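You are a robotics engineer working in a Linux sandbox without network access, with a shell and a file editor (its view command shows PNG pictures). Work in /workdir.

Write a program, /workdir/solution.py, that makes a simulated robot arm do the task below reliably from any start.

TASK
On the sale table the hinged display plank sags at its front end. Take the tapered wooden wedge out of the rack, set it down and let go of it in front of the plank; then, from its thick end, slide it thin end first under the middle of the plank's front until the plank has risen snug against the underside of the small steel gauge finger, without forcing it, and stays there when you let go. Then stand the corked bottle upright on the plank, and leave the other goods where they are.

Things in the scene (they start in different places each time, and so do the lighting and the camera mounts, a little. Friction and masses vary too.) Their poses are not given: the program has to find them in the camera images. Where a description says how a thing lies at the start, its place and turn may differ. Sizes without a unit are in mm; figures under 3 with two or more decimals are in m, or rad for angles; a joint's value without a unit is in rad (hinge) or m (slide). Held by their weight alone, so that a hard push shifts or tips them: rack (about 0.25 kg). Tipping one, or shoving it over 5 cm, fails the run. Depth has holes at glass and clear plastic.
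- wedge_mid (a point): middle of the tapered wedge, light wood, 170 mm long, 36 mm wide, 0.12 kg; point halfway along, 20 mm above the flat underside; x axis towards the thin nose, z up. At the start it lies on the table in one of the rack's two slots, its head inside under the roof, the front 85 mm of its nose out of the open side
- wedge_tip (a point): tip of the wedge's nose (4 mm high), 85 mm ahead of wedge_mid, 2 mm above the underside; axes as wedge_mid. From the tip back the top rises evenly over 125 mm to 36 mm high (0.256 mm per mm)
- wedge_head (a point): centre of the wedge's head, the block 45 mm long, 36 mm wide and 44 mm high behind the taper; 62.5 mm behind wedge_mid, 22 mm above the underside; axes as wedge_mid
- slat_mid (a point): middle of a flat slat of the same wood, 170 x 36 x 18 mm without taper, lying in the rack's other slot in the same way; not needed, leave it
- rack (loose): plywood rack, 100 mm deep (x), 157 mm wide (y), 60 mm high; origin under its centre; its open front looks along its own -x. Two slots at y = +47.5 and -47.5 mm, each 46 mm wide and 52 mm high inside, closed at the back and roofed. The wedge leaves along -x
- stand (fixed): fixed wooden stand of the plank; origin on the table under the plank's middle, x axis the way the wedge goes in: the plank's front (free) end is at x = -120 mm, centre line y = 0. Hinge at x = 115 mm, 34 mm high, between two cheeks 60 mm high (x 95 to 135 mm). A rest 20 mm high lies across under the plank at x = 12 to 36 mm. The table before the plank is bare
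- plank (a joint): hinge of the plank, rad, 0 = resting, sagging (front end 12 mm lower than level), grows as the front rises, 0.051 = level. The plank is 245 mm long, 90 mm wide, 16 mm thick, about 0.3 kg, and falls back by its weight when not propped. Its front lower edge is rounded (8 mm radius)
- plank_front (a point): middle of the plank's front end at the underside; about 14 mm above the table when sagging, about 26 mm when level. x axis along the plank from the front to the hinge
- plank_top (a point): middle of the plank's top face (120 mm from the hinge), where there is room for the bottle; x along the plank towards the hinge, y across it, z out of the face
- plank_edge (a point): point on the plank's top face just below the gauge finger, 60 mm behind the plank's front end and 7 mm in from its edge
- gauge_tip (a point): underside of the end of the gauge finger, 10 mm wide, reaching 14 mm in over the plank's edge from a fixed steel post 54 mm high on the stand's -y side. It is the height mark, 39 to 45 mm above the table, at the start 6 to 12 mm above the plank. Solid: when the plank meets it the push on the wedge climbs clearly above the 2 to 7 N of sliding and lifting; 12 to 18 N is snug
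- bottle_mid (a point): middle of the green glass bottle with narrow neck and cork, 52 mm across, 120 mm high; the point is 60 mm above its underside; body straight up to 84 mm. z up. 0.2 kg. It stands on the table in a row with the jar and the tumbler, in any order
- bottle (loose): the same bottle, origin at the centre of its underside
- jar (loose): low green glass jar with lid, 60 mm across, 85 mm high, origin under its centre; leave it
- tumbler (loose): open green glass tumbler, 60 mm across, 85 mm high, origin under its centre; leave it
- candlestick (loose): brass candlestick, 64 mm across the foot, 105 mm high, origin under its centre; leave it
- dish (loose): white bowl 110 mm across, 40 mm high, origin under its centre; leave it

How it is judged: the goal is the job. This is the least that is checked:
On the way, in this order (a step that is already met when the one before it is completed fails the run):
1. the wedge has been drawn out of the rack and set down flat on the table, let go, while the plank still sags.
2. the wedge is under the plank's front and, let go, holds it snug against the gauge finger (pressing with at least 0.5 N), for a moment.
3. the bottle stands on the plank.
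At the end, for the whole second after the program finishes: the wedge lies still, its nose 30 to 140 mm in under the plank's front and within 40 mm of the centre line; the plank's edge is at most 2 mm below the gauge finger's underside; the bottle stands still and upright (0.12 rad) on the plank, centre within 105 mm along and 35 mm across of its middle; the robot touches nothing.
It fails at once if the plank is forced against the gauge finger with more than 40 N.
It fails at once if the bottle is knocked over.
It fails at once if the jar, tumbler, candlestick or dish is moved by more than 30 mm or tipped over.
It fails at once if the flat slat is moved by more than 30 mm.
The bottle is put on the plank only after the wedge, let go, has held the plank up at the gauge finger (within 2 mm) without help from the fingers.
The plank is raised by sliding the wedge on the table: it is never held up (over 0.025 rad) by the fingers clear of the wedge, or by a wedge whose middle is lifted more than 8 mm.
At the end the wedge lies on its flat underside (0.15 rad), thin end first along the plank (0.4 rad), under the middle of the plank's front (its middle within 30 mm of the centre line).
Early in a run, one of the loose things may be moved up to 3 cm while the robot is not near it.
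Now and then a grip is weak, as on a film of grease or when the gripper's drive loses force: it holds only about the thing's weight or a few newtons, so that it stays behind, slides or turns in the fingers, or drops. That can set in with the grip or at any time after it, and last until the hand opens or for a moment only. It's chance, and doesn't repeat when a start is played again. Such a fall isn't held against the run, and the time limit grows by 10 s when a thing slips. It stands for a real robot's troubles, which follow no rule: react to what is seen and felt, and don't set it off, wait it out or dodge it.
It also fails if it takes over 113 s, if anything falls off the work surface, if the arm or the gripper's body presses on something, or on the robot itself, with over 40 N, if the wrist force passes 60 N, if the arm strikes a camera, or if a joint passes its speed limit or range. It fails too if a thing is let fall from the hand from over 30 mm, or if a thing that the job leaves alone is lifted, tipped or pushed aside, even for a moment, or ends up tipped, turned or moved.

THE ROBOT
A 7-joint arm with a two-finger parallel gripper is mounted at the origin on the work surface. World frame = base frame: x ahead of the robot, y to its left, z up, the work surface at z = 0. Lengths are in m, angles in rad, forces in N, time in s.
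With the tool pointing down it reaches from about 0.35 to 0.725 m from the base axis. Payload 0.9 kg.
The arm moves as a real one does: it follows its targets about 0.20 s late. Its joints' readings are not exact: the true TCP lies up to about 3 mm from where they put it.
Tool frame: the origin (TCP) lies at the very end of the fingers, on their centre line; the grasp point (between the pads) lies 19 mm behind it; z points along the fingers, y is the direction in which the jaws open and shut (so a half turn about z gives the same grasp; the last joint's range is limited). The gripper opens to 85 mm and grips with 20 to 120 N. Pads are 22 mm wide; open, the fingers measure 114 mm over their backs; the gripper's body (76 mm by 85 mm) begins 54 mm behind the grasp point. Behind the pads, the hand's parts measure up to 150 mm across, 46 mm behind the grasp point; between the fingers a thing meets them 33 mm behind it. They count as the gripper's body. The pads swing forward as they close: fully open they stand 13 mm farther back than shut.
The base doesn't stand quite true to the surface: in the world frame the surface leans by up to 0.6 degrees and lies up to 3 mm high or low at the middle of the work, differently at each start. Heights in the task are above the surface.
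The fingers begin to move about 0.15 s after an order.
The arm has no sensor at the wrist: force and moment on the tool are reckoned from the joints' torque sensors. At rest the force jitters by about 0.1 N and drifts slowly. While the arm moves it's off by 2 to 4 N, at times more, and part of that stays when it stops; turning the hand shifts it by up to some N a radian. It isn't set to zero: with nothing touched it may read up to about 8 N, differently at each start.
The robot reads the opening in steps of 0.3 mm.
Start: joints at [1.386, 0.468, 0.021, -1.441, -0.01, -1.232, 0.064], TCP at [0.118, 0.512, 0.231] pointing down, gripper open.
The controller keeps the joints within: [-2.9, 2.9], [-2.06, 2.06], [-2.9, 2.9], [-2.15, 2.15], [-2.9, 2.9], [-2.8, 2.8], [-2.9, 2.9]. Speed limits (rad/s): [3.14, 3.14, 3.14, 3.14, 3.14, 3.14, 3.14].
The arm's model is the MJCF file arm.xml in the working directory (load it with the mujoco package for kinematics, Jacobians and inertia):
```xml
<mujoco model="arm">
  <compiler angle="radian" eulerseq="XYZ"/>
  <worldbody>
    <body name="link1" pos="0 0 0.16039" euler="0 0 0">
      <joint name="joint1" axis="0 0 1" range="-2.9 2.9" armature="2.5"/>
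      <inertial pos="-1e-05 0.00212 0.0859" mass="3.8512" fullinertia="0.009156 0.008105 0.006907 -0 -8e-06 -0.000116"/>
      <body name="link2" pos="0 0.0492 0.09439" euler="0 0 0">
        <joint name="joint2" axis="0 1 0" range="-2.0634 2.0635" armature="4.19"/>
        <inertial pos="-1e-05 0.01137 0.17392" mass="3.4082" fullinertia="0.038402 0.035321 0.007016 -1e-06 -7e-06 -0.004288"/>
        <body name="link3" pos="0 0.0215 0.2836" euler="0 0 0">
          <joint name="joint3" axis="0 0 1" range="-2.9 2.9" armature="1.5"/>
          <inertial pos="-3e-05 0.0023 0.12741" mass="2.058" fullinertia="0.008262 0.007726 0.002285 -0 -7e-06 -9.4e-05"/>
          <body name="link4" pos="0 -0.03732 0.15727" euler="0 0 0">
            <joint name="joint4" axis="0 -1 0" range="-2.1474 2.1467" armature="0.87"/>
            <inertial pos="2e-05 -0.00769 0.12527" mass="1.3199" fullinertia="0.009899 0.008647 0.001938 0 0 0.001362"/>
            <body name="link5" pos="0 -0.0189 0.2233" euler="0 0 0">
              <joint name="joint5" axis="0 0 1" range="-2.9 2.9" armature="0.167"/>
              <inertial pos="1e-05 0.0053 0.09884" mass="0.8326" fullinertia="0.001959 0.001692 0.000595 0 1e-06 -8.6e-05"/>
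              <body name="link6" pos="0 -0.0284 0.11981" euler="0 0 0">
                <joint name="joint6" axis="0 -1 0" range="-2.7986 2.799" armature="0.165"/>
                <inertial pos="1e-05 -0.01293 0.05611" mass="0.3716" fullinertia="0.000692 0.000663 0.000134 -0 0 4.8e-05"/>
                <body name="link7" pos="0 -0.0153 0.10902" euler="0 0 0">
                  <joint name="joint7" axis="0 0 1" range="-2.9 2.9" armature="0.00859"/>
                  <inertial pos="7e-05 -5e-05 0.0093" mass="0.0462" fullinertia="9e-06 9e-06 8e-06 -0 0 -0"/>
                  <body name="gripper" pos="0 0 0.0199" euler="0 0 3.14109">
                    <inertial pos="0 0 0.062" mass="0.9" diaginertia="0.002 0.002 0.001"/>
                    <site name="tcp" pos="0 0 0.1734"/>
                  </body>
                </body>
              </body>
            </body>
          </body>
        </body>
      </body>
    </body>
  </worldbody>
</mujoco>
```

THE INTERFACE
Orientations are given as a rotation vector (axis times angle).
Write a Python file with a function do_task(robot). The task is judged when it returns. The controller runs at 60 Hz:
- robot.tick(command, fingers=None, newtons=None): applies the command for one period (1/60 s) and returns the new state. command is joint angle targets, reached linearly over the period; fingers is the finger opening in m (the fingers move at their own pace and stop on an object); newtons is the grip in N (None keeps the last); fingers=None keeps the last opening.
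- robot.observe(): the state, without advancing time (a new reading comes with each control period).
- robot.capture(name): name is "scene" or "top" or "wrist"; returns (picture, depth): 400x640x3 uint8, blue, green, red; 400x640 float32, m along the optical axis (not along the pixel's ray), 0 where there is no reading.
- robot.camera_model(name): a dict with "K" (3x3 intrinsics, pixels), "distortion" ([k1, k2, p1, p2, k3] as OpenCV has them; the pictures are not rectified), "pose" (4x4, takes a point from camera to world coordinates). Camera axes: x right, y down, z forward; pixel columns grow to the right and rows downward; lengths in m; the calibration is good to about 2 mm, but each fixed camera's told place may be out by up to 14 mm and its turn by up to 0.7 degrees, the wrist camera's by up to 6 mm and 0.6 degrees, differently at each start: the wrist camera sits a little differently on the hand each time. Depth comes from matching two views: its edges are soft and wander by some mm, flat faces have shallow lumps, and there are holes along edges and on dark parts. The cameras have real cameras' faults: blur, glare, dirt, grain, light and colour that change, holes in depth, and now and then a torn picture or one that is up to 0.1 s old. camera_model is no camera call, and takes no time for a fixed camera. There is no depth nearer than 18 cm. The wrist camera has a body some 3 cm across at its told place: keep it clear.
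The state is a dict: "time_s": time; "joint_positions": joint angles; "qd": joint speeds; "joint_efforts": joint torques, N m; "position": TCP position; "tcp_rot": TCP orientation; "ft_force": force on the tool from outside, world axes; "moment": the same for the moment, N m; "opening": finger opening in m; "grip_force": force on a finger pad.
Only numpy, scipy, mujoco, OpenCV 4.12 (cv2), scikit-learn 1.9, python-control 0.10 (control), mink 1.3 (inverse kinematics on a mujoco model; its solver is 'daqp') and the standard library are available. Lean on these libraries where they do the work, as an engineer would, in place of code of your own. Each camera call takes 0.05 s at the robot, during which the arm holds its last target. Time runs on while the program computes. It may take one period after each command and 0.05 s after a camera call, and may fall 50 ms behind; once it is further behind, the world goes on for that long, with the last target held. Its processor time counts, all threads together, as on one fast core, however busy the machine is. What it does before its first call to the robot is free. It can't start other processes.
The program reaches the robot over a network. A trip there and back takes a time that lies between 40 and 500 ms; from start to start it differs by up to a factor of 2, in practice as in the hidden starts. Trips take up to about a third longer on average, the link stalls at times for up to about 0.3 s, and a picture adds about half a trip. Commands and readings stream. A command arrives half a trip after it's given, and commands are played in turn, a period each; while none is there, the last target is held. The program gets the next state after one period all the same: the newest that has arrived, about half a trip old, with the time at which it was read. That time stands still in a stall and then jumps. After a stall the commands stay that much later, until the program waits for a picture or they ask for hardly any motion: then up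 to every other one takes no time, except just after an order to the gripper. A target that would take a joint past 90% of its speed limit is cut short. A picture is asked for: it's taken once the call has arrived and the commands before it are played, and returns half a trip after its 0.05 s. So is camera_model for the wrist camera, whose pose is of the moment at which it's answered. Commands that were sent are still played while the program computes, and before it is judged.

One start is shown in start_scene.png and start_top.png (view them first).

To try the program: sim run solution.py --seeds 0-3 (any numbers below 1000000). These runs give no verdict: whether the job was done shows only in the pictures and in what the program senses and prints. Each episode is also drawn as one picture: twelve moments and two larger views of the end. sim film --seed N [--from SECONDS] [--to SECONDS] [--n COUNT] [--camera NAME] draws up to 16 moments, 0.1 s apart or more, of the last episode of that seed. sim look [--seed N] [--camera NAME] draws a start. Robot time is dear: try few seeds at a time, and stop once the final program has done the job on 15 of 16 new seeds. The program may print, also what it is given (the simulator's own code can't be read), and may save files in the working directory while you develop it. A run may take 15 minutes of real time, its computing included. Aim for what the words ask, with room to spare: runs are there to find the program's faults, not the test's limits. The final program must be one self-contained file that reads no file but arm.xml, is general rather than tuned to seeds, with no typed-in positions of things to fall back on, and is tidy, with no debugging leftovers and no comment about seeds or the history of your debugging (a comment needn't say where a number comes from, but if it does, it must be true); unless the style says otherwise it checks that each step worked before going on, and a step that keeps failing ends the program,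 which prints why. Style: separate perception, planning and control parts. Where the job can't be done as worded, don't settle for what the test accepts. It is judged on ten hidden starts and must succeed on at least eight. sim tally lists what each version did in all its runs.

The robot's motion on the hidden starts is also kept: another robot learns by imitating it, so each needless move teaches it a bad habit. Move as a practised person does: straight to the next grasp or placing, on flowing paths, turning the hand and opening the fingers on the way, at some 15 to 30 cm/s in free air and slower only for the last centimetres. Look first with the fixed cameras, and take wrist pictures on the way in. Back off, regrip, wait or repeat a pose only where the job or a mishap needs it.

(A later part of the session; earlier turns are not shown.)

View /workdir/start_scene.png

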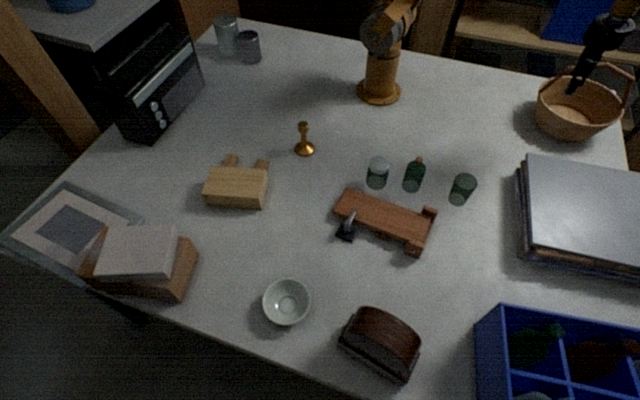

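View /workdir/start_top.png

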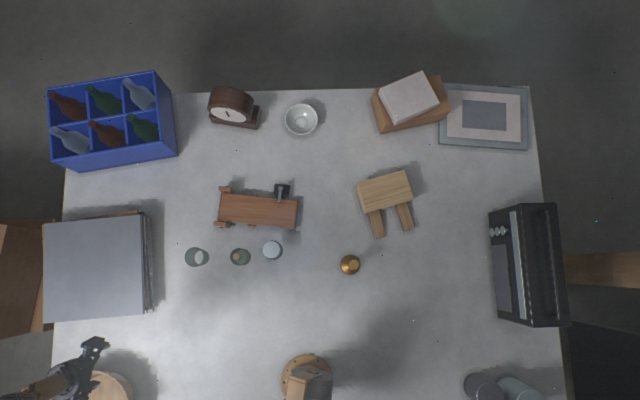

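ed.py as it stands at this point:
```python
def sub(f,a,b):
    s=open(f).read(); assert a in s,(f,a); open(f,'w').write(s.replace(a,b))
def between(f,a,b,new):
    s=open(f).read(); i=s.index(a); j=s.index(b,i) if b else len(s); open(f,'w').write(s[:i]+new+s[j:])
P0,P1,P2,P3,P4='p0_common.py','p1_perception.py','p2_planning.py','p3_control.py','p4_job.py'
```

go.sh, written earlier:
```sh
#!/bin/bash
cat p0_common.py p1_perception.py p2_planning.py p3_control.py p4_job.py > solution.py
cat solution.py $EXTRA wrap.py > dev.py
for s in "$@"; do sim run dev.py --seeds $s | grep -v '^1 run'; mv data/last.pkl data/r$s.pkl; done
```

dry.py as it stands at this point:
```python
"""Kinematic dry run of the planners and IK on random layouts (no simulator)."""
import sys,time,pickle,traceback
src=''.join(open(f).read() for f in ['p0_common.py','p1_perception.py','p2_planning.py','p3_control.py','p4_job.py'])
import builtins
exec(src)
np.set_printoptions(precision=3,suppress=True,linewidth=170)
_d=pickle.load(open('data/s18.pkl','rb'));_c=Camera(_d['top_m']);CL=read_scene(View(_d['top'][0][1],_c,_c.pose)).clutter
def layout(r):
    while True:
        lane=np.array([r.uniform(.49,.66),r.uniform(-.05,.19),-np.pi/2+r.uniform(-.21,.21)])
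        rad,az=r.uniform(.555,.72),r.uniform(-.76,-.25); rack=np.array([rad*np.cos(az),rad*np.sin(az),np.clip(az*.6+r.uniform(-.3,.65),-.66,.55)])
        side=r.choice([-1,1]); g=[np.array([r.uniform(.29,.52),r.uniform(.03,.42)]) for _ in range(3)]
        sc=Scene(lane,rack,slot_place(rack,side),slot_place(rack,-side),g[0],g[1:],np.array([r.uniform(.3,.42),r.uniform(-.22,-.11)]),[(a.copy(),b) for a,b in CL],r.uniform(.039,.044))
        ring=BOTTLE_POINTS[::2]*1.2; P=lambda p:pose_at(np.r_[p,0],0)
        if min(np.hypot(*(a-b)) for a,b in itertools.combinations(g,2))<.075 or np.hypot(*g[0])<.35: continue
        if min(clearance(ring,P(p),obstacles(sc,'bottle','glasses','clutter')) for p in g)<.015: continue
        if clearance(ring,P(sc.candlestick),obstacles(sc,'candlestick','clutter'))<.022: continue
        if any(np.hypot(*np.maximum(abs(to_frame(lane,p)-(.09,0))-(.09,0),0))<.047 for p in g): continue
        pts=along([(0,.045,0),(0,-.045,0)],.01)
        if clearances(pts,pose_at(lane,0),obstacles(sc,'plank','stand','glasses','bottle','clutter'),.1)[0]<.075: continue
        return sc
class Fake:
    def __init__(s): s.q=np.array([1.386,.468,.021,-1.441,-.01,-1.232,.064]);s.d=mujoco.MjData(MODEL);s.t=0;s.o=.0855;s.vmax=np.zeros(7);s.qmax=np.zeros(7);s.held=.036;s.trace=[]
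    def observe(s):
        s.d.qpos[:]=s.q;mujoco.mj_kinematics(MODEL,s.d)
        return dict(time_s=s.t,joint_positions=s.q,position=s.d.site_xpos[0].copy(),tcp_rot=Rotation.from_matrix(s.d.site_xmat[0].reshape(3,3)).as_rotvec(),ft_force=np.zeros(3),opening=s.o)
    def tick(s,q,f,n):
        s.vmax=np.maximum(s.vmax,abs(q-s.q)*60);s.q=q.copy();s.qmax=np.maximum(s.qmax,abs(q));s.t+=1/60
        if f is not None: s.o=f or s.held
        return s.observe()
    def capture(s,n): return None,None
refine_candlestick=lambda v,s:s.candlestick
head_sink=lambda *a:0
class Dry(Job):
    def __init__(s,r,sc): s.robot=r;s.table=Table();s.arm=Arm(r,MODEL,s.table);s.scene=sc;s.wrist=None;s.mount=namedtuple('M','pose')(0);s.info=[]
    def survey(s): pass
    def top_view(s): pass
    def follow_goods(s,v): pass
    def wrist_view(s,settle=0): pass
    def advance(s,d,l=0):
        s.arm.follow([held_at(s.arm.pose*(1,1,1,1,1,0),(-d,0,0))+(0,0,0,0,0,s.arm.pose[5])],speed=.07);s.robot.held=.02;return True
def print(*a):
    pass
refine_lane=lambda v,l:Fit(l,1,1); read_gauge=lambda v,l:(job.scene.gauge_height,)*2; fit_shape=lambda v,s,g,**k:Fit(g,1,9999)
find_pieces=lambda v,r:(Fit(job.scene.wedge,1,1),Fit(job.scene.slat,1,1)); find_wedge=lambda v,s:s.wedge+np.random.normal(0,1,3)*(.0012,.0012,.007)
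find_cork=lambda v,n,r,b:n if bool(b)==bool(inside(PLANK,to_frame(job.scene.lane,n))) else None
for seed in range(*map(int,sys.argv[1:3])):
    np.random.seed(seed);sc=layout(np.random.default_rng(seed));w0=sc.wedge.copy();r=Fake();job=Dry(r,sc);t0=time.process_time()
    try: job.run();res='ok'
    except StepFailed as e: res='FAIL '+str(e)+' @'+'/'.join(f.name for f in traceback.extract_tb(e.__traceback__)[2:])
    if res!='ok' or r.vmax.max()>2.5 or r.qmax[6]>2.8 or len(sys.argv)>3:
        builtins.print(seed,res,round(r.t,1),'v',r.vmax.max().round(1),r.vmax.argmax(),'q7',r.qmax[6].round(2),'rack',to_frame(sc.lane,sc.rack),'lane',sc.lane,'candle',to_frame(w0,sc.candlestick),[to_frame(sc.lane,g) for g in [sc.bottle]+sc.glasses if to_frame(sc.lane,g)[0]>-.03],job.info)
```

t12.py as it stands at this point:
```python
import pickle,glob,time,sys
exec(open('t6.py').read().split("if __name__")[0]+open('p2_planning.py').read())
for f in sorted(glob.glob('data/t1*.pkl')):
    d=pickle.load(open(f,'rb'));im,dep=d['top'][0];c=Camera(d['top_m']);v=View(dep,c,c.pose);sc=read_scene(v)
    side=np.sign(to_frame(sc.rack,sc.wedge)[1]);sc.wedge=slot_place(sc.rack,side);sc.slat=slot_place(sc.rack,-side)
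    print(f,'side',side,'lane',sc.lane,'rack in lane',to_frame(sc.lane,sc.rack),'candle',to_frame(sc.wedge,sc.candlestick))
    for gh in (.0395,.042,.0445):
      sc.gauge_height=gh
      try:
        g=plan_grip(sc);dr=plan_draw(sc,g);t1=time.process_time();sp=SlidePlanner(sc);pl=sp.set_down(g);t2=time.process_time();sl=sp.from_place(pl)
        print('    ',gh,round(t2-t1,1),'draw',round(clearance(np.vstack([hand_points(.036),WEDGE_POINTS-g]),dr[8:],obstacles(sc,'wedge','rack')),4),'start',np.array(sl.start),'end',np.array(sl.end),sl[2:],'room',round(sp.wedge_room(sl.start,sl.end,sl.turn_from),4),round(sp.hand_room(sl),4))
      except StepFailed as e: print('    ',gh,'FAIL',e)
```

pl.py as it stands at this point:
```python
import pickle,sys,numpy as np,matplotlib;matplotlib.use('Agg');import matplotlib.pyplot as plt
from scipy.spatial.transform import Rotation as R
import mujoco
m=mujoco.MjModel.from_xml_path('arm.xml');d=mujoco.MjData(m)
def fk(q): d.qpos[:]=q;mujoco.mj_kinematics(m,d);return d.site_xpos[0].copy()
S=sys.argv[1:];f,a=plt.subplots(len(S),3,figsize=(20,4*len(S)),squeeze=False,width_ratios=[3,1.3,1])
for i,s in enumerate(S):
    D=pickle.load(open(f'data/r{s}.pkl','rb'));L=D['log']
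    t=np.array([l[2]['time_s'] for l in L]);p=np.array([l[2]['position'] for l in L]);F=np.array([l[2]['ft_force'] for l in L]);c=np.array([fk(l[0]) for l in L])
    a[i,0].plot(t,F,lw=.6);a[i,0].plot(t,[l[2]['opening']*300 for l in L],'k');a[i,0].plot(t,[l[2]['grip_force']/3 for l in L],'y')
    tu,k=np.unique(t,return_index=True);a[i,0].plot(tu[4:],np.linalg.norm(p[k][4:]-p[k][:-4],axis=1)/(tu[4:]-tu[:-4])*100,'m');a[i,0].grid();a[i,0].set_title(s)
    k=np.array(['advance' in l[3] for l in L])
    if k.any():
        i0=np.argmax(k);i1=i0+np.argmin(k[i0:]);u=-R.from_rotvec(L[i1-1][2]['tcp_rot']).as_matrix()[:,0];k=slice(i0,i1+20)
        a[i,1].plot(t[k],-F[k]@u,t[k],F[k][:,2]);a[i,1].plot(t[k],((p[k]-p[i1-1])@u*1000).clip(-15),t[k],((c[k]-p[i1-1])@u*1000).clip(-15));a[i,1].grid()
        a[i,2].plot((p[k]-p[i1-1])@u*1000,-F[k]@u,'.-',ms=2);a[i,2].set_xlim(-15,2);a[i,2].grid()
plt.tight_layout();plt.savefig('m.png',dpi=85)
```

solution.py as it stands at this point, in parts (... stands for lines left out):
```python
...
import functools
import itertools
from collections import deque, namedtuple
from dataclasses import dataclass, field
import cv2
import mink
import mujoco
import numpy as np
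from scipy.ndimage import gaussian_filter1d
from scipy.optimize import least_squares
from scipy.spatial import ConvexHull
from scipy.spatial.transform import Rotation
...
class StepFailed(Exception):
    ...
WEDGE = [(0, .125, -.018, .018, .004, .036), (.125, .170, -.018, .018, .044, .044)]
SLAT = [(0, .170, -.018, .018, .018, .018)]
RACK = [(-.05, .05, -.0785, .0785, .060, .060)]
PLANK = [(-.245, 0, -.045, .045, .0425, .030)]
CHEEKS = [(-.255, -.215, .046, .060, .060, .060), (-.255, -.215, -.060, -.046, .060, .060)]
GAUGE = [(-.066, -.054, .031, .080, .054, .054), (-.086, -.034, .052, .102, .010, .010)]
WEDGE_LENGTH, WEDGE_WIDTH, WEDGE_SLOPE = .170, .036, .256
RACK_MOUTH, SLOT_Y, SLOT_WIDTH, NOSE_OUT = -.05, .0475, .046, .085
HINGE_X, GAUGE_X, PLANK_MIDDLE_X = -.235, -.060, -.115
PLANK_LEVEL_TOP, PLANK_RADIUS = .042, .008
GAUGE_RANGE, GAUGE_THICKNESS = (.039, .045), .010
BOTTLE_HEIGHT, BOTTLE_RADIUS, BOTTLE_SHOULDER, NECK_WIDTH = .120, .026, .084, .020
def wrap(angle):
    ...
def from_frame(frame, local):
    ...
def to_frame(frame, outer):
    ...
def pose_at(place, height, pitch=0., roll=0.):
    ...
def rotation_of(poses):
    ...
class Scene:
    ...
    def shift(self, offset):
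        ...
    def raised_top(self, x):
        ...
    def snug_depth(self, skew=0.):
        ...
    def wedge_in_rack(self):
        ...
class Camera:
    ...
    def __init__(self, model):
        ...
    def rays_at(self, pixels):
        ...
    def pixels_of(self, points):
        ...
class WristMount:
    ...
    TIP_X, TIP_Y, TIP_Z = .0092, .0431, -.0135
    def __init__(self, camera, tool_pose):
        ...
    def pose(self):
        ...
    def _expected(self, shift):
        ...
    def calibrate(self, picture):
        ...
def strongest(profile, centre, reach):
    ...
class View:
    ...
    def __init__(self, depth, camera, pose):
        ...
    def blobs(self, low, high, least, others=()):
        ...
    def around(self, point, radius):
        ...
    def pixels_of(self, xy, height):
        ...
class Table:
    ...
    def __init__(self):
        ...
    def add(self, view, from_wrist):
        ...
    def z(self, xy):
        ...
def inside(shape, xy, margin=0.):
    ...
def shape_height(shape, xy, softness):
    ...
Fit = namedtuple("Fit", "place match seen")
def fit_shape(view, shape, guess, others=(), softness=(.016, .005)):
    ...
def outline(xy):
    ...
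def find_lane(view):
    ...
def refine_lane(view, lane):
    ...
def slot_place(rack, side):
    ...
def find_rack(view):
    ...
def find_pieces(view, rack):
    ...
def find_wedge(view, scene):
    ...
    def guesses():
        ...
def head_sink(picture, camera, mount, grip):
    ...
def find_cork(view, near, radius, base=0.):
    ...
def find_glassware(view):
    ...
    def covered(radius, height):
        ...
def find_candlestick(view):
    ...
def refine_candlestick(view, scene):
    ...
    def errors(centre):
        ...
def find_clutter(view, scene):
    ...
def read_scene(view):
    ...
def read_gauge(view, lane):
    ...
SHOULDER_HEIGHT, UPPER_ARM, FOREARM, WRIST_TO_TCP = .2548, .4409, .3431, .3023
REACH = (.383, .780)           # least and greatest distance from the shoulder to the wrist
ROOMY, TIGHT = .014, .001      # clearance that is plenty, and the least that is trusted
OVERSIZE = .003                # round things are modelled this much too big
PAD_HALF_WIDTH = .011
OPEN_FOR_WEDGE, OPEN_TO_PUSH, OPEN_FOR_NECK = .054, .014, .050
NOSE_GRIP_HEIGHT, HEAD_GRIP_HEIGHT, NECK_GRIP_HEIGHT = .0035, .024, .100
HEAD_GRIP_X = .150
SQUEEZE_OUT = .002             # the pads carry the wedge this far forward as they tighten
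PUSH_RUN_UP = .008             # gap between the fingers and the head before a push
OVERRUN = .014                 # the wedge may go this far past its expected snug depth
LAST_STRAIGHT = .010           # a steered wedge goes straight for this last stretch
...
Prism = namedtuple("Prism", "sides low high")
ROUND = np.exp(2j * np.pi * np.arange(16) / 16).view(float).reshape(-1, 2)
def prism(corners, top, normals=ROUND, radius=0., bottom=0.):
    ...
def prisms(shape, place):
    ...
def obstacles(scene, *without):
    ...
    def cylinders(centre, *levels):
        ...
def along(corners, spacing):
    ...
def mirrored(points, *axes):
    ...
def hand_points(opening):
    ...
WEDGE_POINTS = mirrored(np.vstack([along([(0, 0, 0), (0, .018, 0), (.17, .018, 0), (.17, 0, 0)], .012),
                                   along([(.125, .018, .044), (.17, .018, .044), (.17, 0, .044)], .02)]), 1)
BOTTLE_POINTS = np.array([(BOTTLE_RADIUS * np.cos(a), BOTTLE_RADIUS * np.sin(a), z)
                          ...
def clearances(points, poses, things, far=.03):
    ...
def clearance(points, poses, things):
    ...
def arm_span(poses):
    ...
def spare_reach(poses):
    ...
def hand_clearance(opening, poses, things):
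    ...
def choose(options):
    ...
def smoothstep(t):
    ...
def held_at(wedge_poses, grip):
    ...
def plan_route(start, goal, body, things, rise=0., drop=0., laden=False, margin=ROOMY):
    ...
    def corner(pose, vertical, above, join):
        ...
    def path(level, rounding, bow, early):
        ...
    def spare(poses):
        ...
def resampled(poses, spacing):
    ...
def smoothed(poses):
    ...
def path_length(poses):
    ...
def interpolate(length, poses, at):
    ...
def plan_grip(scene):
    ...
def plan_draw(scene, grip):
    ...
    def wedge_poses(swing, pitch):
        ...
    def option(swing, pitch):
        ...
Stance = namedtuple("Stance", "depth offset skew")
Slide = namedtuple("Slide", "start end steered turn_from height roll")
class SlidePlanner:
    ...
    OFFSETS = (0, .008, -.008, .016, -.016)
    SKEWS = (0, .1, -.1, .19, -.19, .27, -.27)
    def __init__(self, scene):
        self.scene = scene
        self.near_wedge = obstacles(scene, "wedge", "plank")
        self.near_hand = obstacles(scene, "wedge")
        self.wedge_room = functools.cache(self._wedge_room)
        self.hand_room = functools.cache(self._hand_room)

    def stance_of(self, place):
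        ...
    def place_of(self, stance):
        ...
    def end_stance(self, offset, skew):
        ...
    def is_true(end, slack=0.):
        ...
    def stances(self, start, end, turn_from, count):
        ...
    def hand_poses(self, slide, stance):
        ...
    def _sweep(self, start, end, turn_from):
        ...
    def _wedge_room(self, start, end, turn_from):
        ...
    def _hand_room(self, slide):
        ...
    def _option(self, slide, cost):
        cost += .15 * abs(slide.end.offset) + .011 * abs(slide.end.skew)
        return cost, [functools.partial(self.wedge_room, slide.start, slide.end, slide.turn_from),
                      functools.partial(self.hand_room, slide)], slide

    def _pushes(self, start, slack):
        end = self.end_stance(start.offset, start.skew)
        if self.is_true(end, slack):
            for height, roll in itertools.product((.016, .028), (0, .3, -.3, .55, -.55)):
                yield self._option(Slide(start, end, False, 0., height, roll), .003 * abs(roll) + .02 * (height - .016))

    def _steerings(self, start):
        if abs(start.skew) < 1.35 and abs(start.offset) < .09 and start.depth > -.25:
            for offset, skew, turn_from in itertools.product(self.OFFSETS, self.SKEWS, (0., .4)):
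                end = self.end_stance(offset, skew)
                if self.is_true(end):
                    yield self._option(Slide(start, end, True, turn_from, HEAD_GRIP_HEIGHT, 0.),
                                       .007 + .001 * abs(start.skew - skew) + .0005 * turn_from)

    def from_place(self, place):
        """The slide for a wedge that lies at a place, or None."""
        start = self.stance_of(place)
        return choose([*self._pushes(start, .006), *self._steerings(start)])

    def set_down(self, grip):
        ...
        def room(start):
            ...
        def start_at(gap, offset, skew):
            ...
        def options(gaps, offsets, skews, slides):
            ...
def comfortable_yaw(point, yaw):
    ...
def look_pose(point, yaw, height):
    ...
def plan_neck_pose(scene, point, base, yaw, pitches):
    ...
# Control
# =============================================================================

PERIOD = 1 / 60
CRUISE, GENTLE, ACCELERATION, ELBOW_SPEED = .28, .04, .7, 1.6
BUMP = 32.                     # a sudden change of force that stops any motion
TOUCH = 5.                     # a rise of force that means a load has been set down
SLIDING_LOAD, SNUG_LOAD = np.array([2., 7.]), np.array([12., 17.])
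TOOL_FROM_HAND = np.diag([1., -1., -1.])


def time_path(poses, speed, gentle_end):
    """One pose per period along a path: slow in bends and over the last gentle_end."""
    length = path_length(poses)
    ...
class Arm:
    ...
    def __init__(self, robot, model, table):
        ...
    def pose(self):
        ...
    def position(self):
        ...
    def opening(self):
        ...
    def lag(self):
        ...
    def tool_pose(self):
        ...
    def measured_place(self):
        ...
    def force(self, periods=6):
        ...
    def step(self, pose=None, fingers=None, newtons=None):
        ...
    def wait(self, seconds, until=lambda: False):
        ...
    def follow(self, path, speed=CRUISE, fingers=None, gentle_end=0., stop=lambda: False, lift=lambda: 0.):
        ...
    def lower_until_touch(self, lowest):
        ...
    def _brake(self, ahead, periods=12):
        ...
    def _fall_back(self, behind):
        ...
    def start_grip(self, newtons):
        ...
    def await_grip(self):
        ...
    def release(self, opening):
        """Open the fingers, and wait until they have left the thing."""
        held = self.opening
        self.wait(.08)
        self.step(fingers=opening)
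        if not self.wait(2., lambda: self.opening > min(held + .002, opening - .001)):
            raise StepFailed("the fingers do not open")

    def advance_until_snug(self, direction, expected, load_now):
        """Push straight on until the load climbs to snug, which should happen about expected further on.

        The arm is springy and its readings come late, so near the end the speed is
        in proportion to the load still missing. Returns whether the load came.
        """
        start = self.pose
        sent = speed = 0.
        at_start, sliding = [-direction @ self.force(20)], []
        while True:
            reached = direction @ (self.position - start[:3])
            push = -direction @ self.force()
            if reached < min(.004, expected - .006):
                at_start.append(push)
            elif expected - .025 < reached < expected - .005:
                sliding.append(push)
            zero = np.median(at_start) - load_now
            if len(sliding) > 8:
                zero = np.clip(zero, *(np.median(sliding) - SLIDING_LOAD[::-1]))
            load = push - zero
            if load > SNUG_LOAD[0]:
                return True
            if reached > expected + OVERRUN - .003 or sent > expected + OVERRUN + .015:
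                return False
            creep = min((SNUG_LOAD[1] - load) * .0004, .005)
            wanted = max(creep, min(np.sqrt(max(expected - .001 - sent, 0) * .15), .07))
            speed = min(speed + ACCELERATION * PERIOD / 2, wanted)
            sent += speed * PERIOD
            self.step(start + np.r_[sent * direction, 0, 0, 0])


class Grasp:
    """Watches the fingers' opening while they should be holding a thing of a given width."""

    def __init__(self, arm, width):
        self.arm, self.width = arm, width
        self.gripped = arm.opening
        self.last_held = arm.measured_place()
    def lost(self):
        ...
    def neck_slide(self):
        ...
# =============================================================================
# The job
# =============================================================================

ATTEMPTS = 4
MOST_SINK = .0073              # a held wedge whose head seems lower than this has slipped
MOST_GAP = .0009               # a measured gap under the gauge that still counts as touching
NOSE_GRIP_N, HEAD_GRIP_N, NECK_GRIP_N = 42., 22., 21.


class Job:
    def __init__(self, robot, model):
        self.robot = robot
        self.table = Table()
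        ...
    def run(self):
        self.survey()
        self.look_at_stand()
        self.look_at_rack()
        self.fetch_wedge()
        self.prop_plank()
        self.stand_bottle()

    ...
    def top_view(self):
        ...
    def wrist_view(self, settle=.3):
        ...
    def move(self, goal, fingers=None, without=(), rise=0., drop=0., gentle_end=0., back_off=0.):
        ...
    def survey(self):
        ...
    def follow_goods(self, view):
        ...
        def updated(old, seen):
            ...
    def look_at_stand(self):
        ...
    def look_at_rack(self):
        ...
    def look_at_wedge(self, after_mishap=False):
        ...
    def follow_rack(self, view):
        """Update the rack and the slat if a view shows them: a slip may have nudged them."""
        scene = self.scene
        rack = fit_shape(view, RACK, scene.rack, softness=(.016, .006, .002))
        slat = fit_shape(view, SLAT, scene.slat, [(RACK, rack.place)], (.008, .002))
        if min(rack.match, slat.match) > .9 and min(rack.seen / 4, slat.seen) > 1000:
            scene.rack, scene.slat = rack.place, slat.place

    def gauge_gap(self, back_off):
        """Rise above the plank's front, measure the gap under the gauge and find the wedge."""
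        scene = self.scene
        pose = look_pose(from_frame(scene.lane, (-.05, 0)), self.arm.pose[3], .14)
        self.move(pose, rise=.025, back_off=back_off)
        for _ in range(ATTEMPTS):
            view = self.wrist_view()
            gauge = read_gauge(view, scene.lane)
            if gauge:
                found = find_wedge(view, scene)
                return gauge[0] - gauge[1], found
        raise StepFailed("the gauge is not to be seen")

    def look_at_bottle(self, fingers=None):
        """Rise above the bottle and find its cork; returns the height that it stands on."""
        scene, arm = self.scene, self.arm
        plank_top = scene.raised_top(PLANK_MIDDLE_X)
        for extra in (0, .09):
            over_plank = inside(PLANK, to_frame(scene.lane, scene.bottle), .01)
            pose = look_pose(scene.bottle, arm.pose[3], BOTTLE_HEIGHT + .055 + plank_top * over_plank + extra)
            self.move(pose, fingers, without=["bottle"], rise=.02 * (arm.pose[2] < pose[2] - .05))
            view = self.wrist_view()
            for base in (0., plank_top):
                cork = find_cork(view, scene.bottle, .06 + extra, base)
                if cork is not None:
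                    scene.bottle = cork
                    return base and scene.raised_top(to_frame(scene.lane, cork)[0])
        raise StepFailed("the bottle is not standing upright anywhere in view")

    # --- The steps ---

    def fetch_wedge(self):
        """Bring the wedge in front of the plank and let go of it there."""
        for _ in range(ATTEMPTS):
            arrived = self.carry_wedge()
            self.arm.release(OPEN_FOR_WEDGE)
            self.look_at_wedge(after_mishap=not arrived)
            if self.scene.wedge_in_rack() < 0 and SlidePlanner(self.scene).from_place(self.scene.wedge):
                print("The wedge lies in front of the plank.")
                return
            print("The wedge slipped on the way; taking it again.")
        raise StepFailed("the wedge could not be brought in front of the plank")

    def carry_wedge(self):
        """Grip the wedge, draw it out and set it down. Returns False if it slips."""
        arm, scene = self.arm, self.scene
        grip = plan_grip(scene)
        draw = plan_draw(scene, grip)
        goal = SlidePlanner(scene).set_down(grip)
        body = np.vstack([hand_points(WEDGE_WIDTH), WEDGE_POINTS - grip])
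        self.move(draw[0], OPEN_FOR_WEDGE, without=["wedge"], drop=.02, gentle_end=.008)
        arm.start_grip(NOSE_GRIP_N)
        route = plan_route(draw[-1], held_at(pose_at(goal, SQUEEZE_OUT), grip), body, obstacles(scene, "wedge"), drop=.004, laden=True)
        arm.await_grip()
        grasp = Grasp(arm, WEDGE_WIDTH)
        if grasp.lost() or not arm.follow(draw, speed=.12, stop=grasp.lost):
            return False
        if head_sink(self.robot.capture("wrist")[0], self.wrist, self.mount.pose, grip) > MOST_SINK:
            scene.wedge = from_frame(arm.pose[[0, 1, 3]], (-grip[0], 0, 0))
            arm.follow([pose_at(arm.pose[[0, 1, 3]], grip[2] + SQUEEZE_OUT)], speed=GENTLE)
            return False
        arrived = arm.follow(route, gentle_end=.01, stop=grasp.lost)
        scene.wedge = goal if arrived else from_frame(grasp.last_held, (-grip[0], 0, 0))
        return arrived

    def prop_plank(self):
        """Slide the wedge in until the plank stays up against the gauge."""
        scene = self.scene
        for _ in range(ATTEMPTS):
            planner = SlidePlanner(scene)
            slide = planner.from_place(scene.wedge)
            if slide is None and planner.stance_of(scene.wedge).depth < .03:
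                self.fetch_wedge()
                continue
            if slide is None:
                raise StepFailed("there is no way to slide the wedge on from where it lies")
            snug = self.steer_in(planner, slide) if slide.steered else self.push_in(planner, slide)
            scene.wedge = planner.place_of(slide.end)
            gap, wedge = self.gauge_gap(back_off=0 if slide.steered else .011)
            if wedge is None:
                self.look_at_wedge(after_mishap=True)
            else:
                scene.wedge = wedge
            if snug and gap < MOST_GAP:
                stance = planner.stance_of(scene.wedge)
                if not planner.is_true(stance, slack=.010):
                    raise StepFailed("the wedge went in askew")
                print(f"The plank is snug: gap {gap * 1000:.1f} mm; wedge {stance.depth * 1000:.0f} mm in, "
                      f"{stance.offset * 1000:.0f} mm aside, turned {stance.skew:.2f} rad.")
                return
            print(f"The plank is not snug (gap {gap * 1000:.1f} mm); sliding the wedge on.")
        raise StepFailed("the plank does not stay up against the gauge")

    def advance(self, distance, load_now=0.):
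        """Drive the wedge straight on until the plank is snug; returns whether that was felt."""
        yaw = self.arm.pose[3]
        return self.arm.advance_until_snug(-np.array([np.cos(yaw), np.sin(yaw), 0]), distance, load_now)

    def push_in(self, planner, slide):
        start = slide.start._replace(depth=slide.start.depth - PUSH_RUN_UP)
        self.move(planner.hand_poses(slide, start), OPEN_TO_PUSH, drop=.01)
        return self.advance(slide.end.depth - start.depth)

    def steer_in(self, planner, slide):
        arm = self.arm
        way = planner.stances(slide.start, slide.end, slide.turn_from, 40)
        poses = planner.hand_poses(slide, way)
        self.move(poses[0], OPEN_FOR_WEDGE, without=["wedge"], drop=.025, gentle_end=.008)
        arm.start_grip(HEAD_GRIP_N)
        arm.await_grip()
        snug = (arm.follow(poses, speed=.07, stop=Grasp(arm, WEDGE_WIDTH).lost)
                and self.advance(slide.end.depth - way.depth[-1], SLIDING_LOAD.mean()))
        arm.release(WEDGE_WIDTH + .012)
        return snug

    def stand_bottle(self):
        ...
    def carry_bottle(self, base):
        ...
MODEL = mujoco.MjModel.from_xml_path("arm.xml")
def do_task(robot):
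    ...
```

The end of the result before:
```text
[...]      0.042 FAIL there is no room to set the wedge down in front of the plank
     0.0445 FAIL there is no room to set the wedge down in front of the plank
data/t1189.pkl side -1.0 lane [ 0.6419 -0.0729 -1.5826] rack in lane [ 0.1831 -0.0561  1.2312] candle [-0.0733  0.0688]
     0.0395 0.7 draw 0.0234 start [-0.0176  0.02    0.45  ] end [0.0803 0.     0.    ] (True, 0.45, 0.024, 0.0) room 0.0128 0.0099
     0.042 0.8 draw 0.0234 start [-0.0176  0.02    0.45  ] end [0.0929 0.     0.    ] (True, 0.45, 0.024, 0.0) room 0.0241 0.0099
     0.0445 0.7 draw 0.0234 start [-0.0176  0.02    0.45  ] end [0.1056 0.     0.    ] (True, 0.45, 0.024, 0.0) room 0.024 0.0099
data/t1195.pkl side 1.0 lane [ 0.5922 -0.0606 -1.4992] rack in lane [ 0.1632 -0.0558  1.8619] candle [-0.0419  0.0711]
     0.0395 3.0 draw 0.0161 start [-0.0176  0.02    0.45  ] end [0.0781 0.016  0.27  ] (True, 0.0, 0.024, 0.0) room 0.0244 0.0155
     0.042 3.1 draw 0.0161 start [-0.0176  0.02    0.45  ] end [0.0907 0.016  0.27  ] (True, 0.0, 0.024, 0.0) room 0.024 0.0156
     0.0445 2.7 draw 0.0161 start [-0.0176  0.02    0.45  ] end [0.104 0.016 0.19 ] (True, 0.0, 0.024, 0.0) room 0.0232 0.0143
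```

```bash
cd /workdir; rm p2_bak.txt; python - <<'E'
from ed import *
between(P2,"    def _steerings(","    def from_place",'''    def _steerings(self, start):
        if abs(start.skew) < 1.4 and abs(start.offset) < .09 and start.depth > -.25:
            for end, turn_from in itertools.product(self.true_ends, (0., .2, .45)):
                yield self._option(Slide(start, end, True, turn_from, HEAD_GRIP_HEIGHT, 0.),
                                   .007 + .001 * abs(start.skew - end.skew) + .0005 * turn_from)

''')
sub(P2,"        self.wedge_room = functools","        ends = itertools.starmap(self.end_stance, itertools.product(self.OFFSETS, self.SKEWS))\n        self.true_ends = list(filter(self.is_true, ends))\n        self.wedge_room = functools")
between(P4,"    def fetch_wedge(","    def carry_wedge",'''    def plan_slide(self):
        """How to slide the wedge in from where it lies; None if it has to be carried first."""
        return SlidePlanner(self.scene).from_place(self.scene.wedge) if self.scene.wedge_in_rack() < 0 else None

    def fetch_wedge(self):
        """Bring the wedge in front of the plank and let go of it there; returns the slide from there."""
        for _ in range(ATTEMPTS):
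            arrived = self.carry_wedge()
            self.arm.release(OPEN_FOR_WEDGE)
            self.look_at_wedge(after_mishap=not arrived)
            slide = self.plan_slide()
            if slide:
                print("The wedge lies in front of the plank.")
                return slide
            print("The wedge slipped on the way; taking it again.")
        raise StepFailed("the wedge could not be brought in front of the plank")

''')
between(P4,"    def prop_plank(","    def advance(",'''    def prop_plank(self, slide):
        """Slide the wedge in until the plank stays up against the gauge."""
        scene = self.scene
        for _ in range(ATTEMPTS):
            planner = SlidePlanner(scene)
            felt = self.steer_in(planner, slide) if slide.steered else self.push_in(planner, slide)
            scene.wedge = planner.place_of(slide.end)
            gap = self.look_at_gauge(back_off=0 if slide.steered else .011)
            stance = planner.stance_of(scene.wedge)
            if felt and gap < MOST_GAP:
                if not planner.is_true(stance, slack=.010):
                    raise StepFailed("the wedge went in askew")
                print(f"The plank is snug: gap {gap * 1000:.1f} mm; wedge {stance.depth * 1000:.0f} mm in, "
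                      f"{stance.offset * 1000:.0f} mm aside, turned {stance.skew:.2f} rad.")
                return
            print(f"The plank is not snug (gap {gap * 1000:.1f} mm); sliding the wedge on.")
            slide = self.plan_slide() or stance.depth < .03 and self.fetch_wedge()
            if not slide:
                raise StepFailed("there is no way to slide the wedge on from where it lies")
        raise StepFailed("the plank does not stay up against the gauge")

''')
between(P4,"    def gauge_gap(","    def look_at_bottle",'''    def look_at_gauge(self, back_off):
        """Rise above the plank's front and find the wedge; returns the gap under the gauge."""
        scene = self.scene
        self.move(look_pose(from_frame(scene.lane, (-.05, 0)), self.arm.pose[3], .14), rise=.025, back_off=back_off)
        for _ in range(ATTEMPTS):
            view = self.wrist_view()
            gauge = read_gauge(view, scene.lane)
            if gauge:
                wedge = find_wedge(view, scene)
                if wedge is None:
                    self.look_at_wedge(after_mishap=True)
                else:
                    scene.wedge = wedge
                return gauge[0] - gauge[1]
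        raise StepFailed("the gauge is not to be seen")

''')
sub(P4,"        self.fetch_wedge()\n        self.prop_plank()\n","        slide = self.fetch_wedge()\n        self.prop_plank(slide)\n")
sub(P4,'''        arm.await_grip()
        snug = (arm''','''        arm.await_grip()
        share = np.linspace(0, 1, len(poses))
        poses[:, 2] += 1.5 * SQUEEZE_OUT * smoothstep(8 * share) * smoothstep(8 * (1 - share))  # less drag on the table
        snug = (arm''')
E
./go.sh 1144 1156 1143 1175; python pl.py 1144 1156 1143 1175
```

View /workdir/m.png

```text
seed 1144: ran (37.51 s, 0.83 s of it while the program computed)
  peaks (forces smoothed over 0.04 s; joint_speed as a share of its limit): {'wrist_N': 19.31, 'joint_speed': 0.51}
  printed:
    plan_draw (array([0.5117, 0.22  ]), array([-0.0666,  0.0372]))
    head_sink 0.0022
    The wedge lies in front of the plank.
    The plank is snug: gap 0.0 mm; wedge 100 mm in, 2 mm aside, turned -0.01 rad.
    The bottle stands on the plank, 1 mm from its middle.
    MOVED rack [0.0008 0.0024 0.0114] slat [ 0.0028  0.0032 -0.016 ] candle [ 0.     -0.0001] glass [0.0007]
    GRIP 9.4:_wedge/35/40 18.1:eer_in/35/20 21.2:dvance/35/20 31.0:bottle/19/20
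seed 1144 drawn, picture: /workdir/pics/film_60_1144.png
seed 1156: ran (33.32 s, 1.81 s of it while the program computed)
  peaks (forces smoothed over 0.04 s; joint_speed as a share of its limit): {'wrist_N': 13.55, 'joint_speed': 0.61}
  printed:
    plan_draw (array([-0.0094,  0.    ]), array([-0.1526,  0.0671]))
    head_sink 0.0053
    The wedge lies in front of the plank.
    The plank is snug: gap -0.5 mm; wedge 92 mm in, 1 mm aside, turned -0.00 rad.
    The bottle stands on the plank, 1 mm from its middle.
    MOVED rack [ 0.0039 -0.0017  0.0494] slat [-0.0022 -0.0011  0.0349] candle [0.0196 0.5029] glass [0.0]
    GRIP 9.4:_wedge/35/40 16.9:eer_in/35/20 20.8:dvance/35/20 28.1:bottle/19/20
seed 1156 drawn, picture: /workdir/pics/film_61_1156.png
seed 1143: ran (34.95 s, 3.4 s of it while the program computed)
  peaks (forces smoothed over 0.04 s; joint_speed as a share of its limit): {'wrist_N': 15.14, 'joint_speed': 0.63}
  printed:
    plan_draw (array([0.0074, 0.    ]), array([0.    , 0.1922]))
    head_sink 0.0012
    The wedge lies in front of the plank.
    The plank is snug: gap 0.2 mm; wedge 84 mm in, 15 mm aside, turned 0.27 rad.
    The bottle stands on the plank, 2 mm from its middle.
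    MOVED rack [-0.0003 -0.0001 -0.0028] slat [0.0021 0.0005 0.0127] candle [0.0002 0.0012] glass [0.0015, 0.1978]
    GRIP 11.2:_wedge/35/50 11.8:_wedge/35/40 19.2:eer_in/35/20 21.2:dvance/35/20 29.1:bottle/20/20
seed 1143 drawn, picture: /workdir/pics/film_62_1143.png
seed 1175: ran (37.07 s, 1.27 s of it while the program computed)
  peaks (forces smoothed over 0.04 s; joint_speed as a share of its limit): {'wrist_N': 17.54, 'joint_speed': 0.51}
  printed:
    plan_draw (array([0.503, 0.22 ]), array([-0.0618,  0.03  ]))
    head_sink 0.0036
    The wedge lies in front of the plank.
    The plank is snug: gap -0.3 mm; wedge 93 mm in, 1 mm aside, turned -0.01 rad.
    The bottle stands on the plank, 1 mm from its middle.
    MOVED rack [ 0.0009  0.0002 -0.007 ] slat [-0.     -0.0017  0.0064] candle [0.0001 0.0029] glass [0.0001, 0.0042, 0.1785]
    GRIP 9.4:_wedge/35/40 9.6:_wedge/35/30 9.6:_wedge/36/20 9.6:_wedge/36/10 10.1:_wedge/35/50 18.1:eer_in/35/20 21.1:dvance/35/20 31.0:bottle/20/20
seed 1175 drawn, picture: /workdir/pics/film_63_1175.png
```

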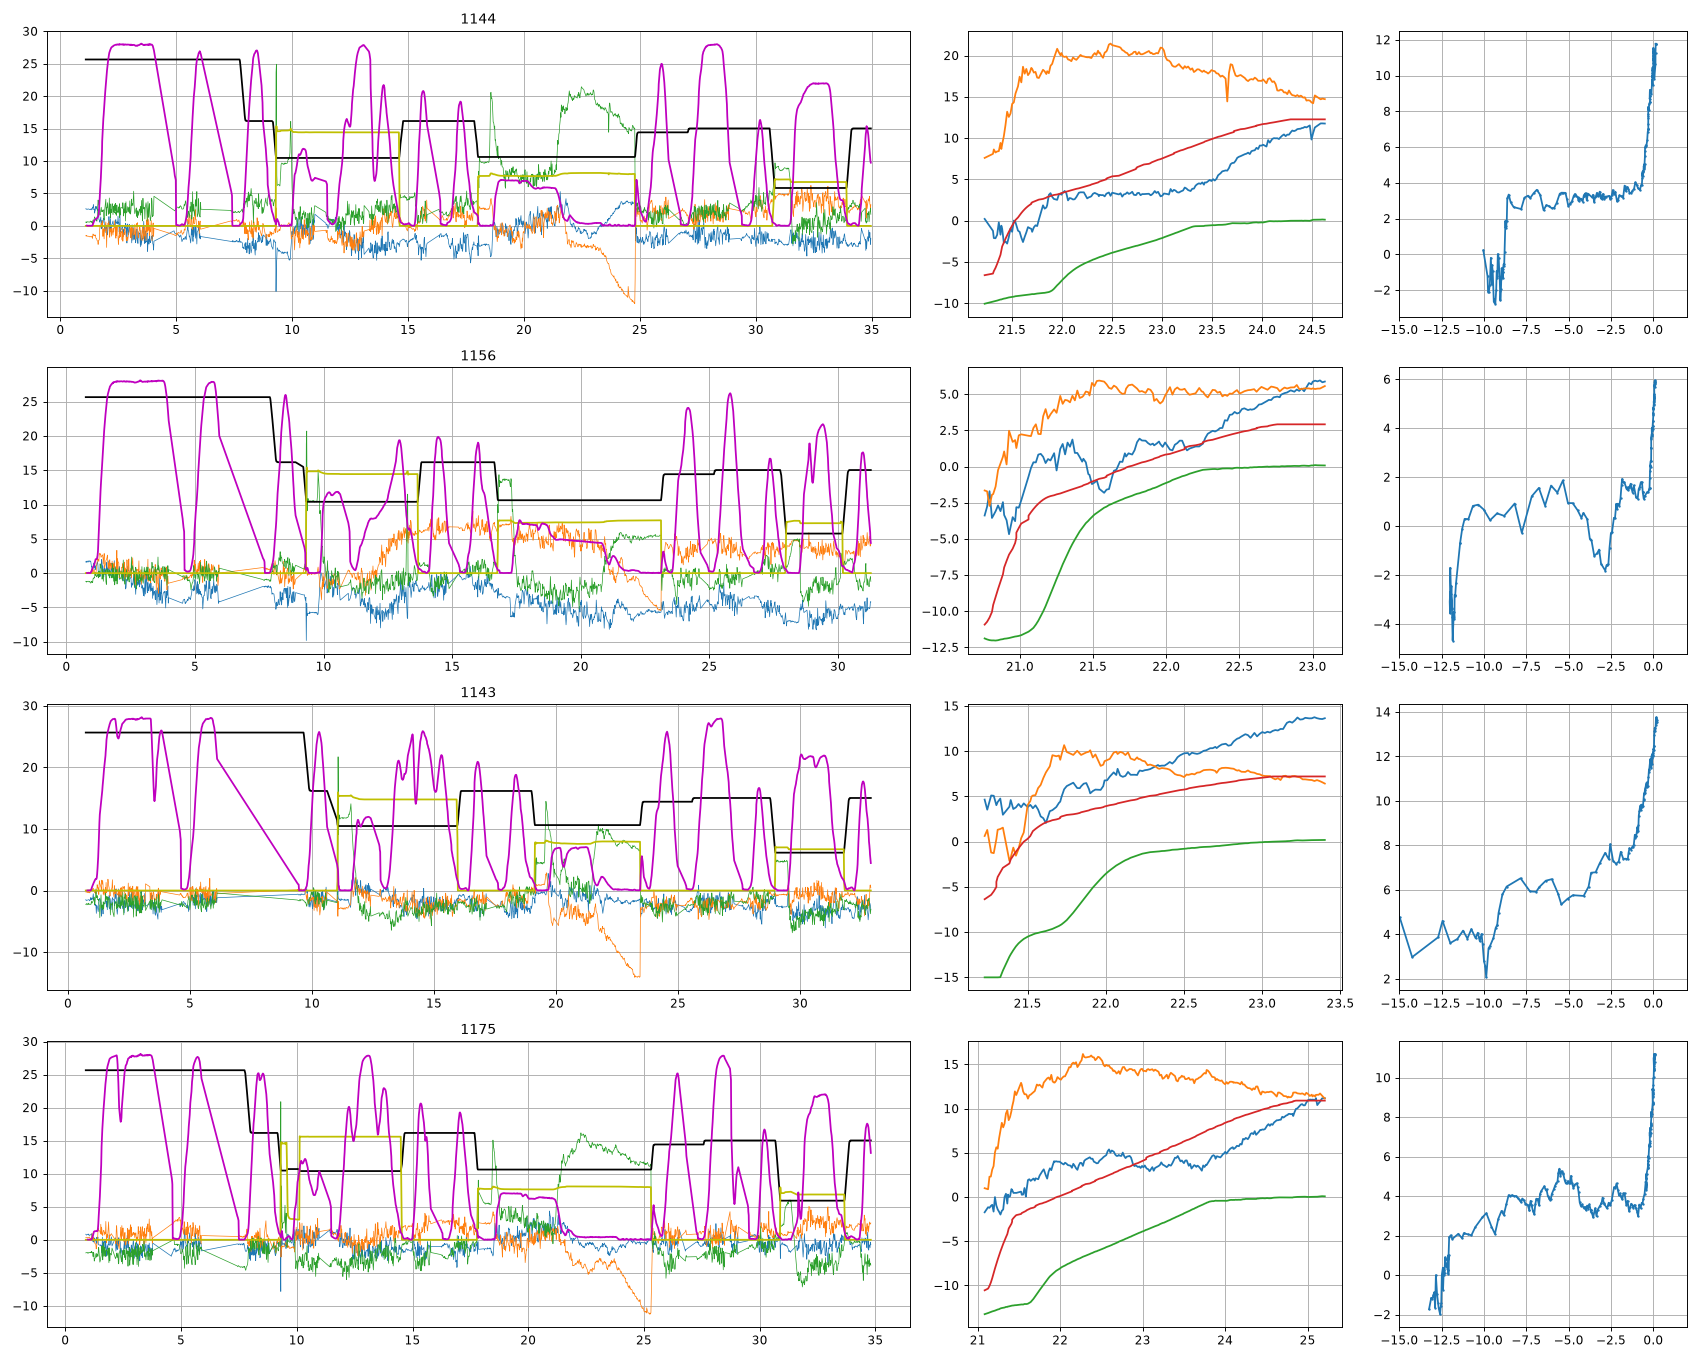

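```bash
cd /workdir; python - <<'E'
from ed import *
between(P3,"    def advance_until_snug","class Grasp",'''    def advance_until_snug(self, direction, expected, sliding_load):
        """Push straight on until the load climbs to snug, which should happen about expected further on.

        The force reading has no true zero. It is taken from the start of the push, and
        later kept such that the load of sliding lies within the range sliding_load.
        The arm is springy and its readings come late, so near the end the speed is
        in proportion to the load still missing. Returns whether the load came.
        """
        start = self.pose
        sent = speed = 0.
        at_start, sliding, sampled_at = [-direction @ self.force(20)], deque(maxlen=16), 0.
        while True:
            reached = direction @ (self.position - start[:3])
            push = -direction @ self.force()
            if reached < .003 and sent < expected:
                at_start.append(push)
            if sampled_at + .0003 < reached < expected - .002:
                sliding.append(push)
                sampled_at = reached
            zero = np.median(at_start)
            if len(sliding) > 8:
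                zero = np.clip(zero, np.median(sliding) - sliding_load[1], np.median(sliding) - sliding_load[0])
            load = push - zero
            if load > SNUG_LOAD[0]:
                return True
            if reached > expected + OVERRUN - .003 or sent > expected + OVERRUN + .012:
                return False
            creep = min((SNUG_LOAD[1] - load) * .0004, .005)
            wanted = max(creep, min(np.sqrt(max(expected - .001 - sent, 0) * .15), .07))
            speed = min(speed + ACCELERATION * PERIOD / 2, wanted)
            sent += speed * PERIOD
            self.step(start + np.r_[sent * direction, 0, 0, 0])


''')
sub(P3,"SLIDING_LOAD, SNUG_LOAD = np.array([2., 7.]), np.array([12., 17.])","SNUG_LOAD = (12., 17.)         # the push that is enough, and the one that the last creep tends to")
sub(P4,"def advance(self, distance, load_now=0.):","def advance(self, distance, sliding_load):")
sub(P4,"distance, load_now)","distance, sliding_load)")
sub(P4,"SLIDING_LOAD.mean()","sliding_load=(3., 3.)")
sub(P4,"self.advance(slide.end.depth - start.depth)","self.advance(slide.end.depth - start.depth, sliding_load=(2., 7.))")
sub(P4,"= 42., 22., 21.","= 42., 27., 21.")
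sub('dry.py',"def advance(s,d,l=0)","def advance(s,d,sliding_load)")
sub(P2,'''        return cost, [functools.partial(self.wedge_room, slide.start, slide.end, slide.turn_from),
                      functools.partial(self.hand_room, slide)], slide
''','''        last_part = slide._replace(start=slide.end._replace(depth=slide.end.depth - LAST_STRAIGHT), turn_from=0.)
        return cost, [lambda: self.hand_room(last_part), lambda: self.wedge_room(last_part.start, slide.end, 0.),
                      lambda: self.wedge_room(slide.start, slide.end, slide.turn_from), lambda: self.hand_room(slide)], slide
''')
E
OMP_NUM_THREADS=1 python t12.py | awk '/^data/{printf "\n%s ",$1;next}{printf "%s ",$2}'; cat > t13.py <<'E'
import pickle,sys
exec(open('t6.py').read().split("if __name__")[0])
for s in sys.argv[1:]:
    D=pickle.load(open(f'data/r{s}.pkl','rb'));wc=Camera(D['models']['wrist']);sc=D['scene']
    for n,(im,dep),st,i,stage in D['pics']:
        if n=='wrist' and 'wrist_view' in stage:
            v=View(dep,wc,T(st)@D['mount']);f=fit_shape(v,RACK,sc['rack'],softness=(.016,.006,.002))
            if f.seen>1500: print(s,stage[-30:],f.place-sc['rack'],f.seen)
E
echo; python t13.py 1156 1144 1175 15 11 2>/dev/null
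```

```text

data/t1061.pkl 1.0 1.3 0.3 
data/t1078.pkl FAIL FAIL FAIL 
data/t1087.pkl 0.5 0.8 0.7 
data/t1102.pkl 0.4 0.4 0.2 
data/t1103.pkl 0.2 0.2 0.2 
data/t1123.pkl 0.4 0.4 0.8 
data/t1132.pkl 0.2 0.2 0.2 
data/t1143.pkl 0.4 0.4 0.4 
data/t1144.pkl 0.4 0.5 0.5 
data/t1152.pkl FAIL FAIL FAIL 
data/t1156.pkl 1.5 0.9 0.6 
data/t1175.pkl 1.0 0.7 0.7 
data/t1180.pkl FAIL FAIL FAIL 
data/t1189.pkl 0.4 0.6 0.7 
data/t1195.pkl 0.4 0.4 0.4 
1156 /look_at_stand/wrist_view [0.0029 0.0004 0.0045] 19019
1156 /look_at_rack/wrist_view [ 0.     -0.0001  0.0027] 28635
1156 wedge/look_at_wedge/wrist_view [0.0085 0.0462 0.0075] 8844
1144 /look_at_stand/wrist_view [-0.0005  0.0009 -0.0017] 20636
1144 /look_at_rack/wrist_view [-0.      0.0004 -0.0028] 10576
1144 wedge/look_at_wedge/wrist_view [-0.0001  0.0027  0.014 ] 30536
1175 /look_at_stand/wrist_view [-0.0012 -0.0006 -0.0083] 15873
1175 /look_at_rack/wrist_view [ 0.0001 -0.0001 -0.0019] 10592
1175 wedge/look_at_wedge/wrist_view [-0.0011  0.0035 -0.0111] 33663
15 /look_at_stand/wrist_view [-0.0027  0.002  -0.0093] 17388
15 /look_at_rack/wrist_view [-0.0002  0.0006  0.0026] 11286
15 wedge/look_at_wedge/wrist_view [0.0092 0.0392 0.4891] 2316
11 /look_at_stand/wrist_view [-0.0061 -0.0014 -0.0139] 14150
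11 /look_at_rack/wrist_view [ 0.     -0.0007 -0.0004] 12177
11 wedge/look_at_wedge/wrist_view [ 0.0003 -0.0044 -0.1313] 14340
11 rop_plank/gauge_gap/wrist_view [-0.0022  0.0025  0.0015] 11961
```

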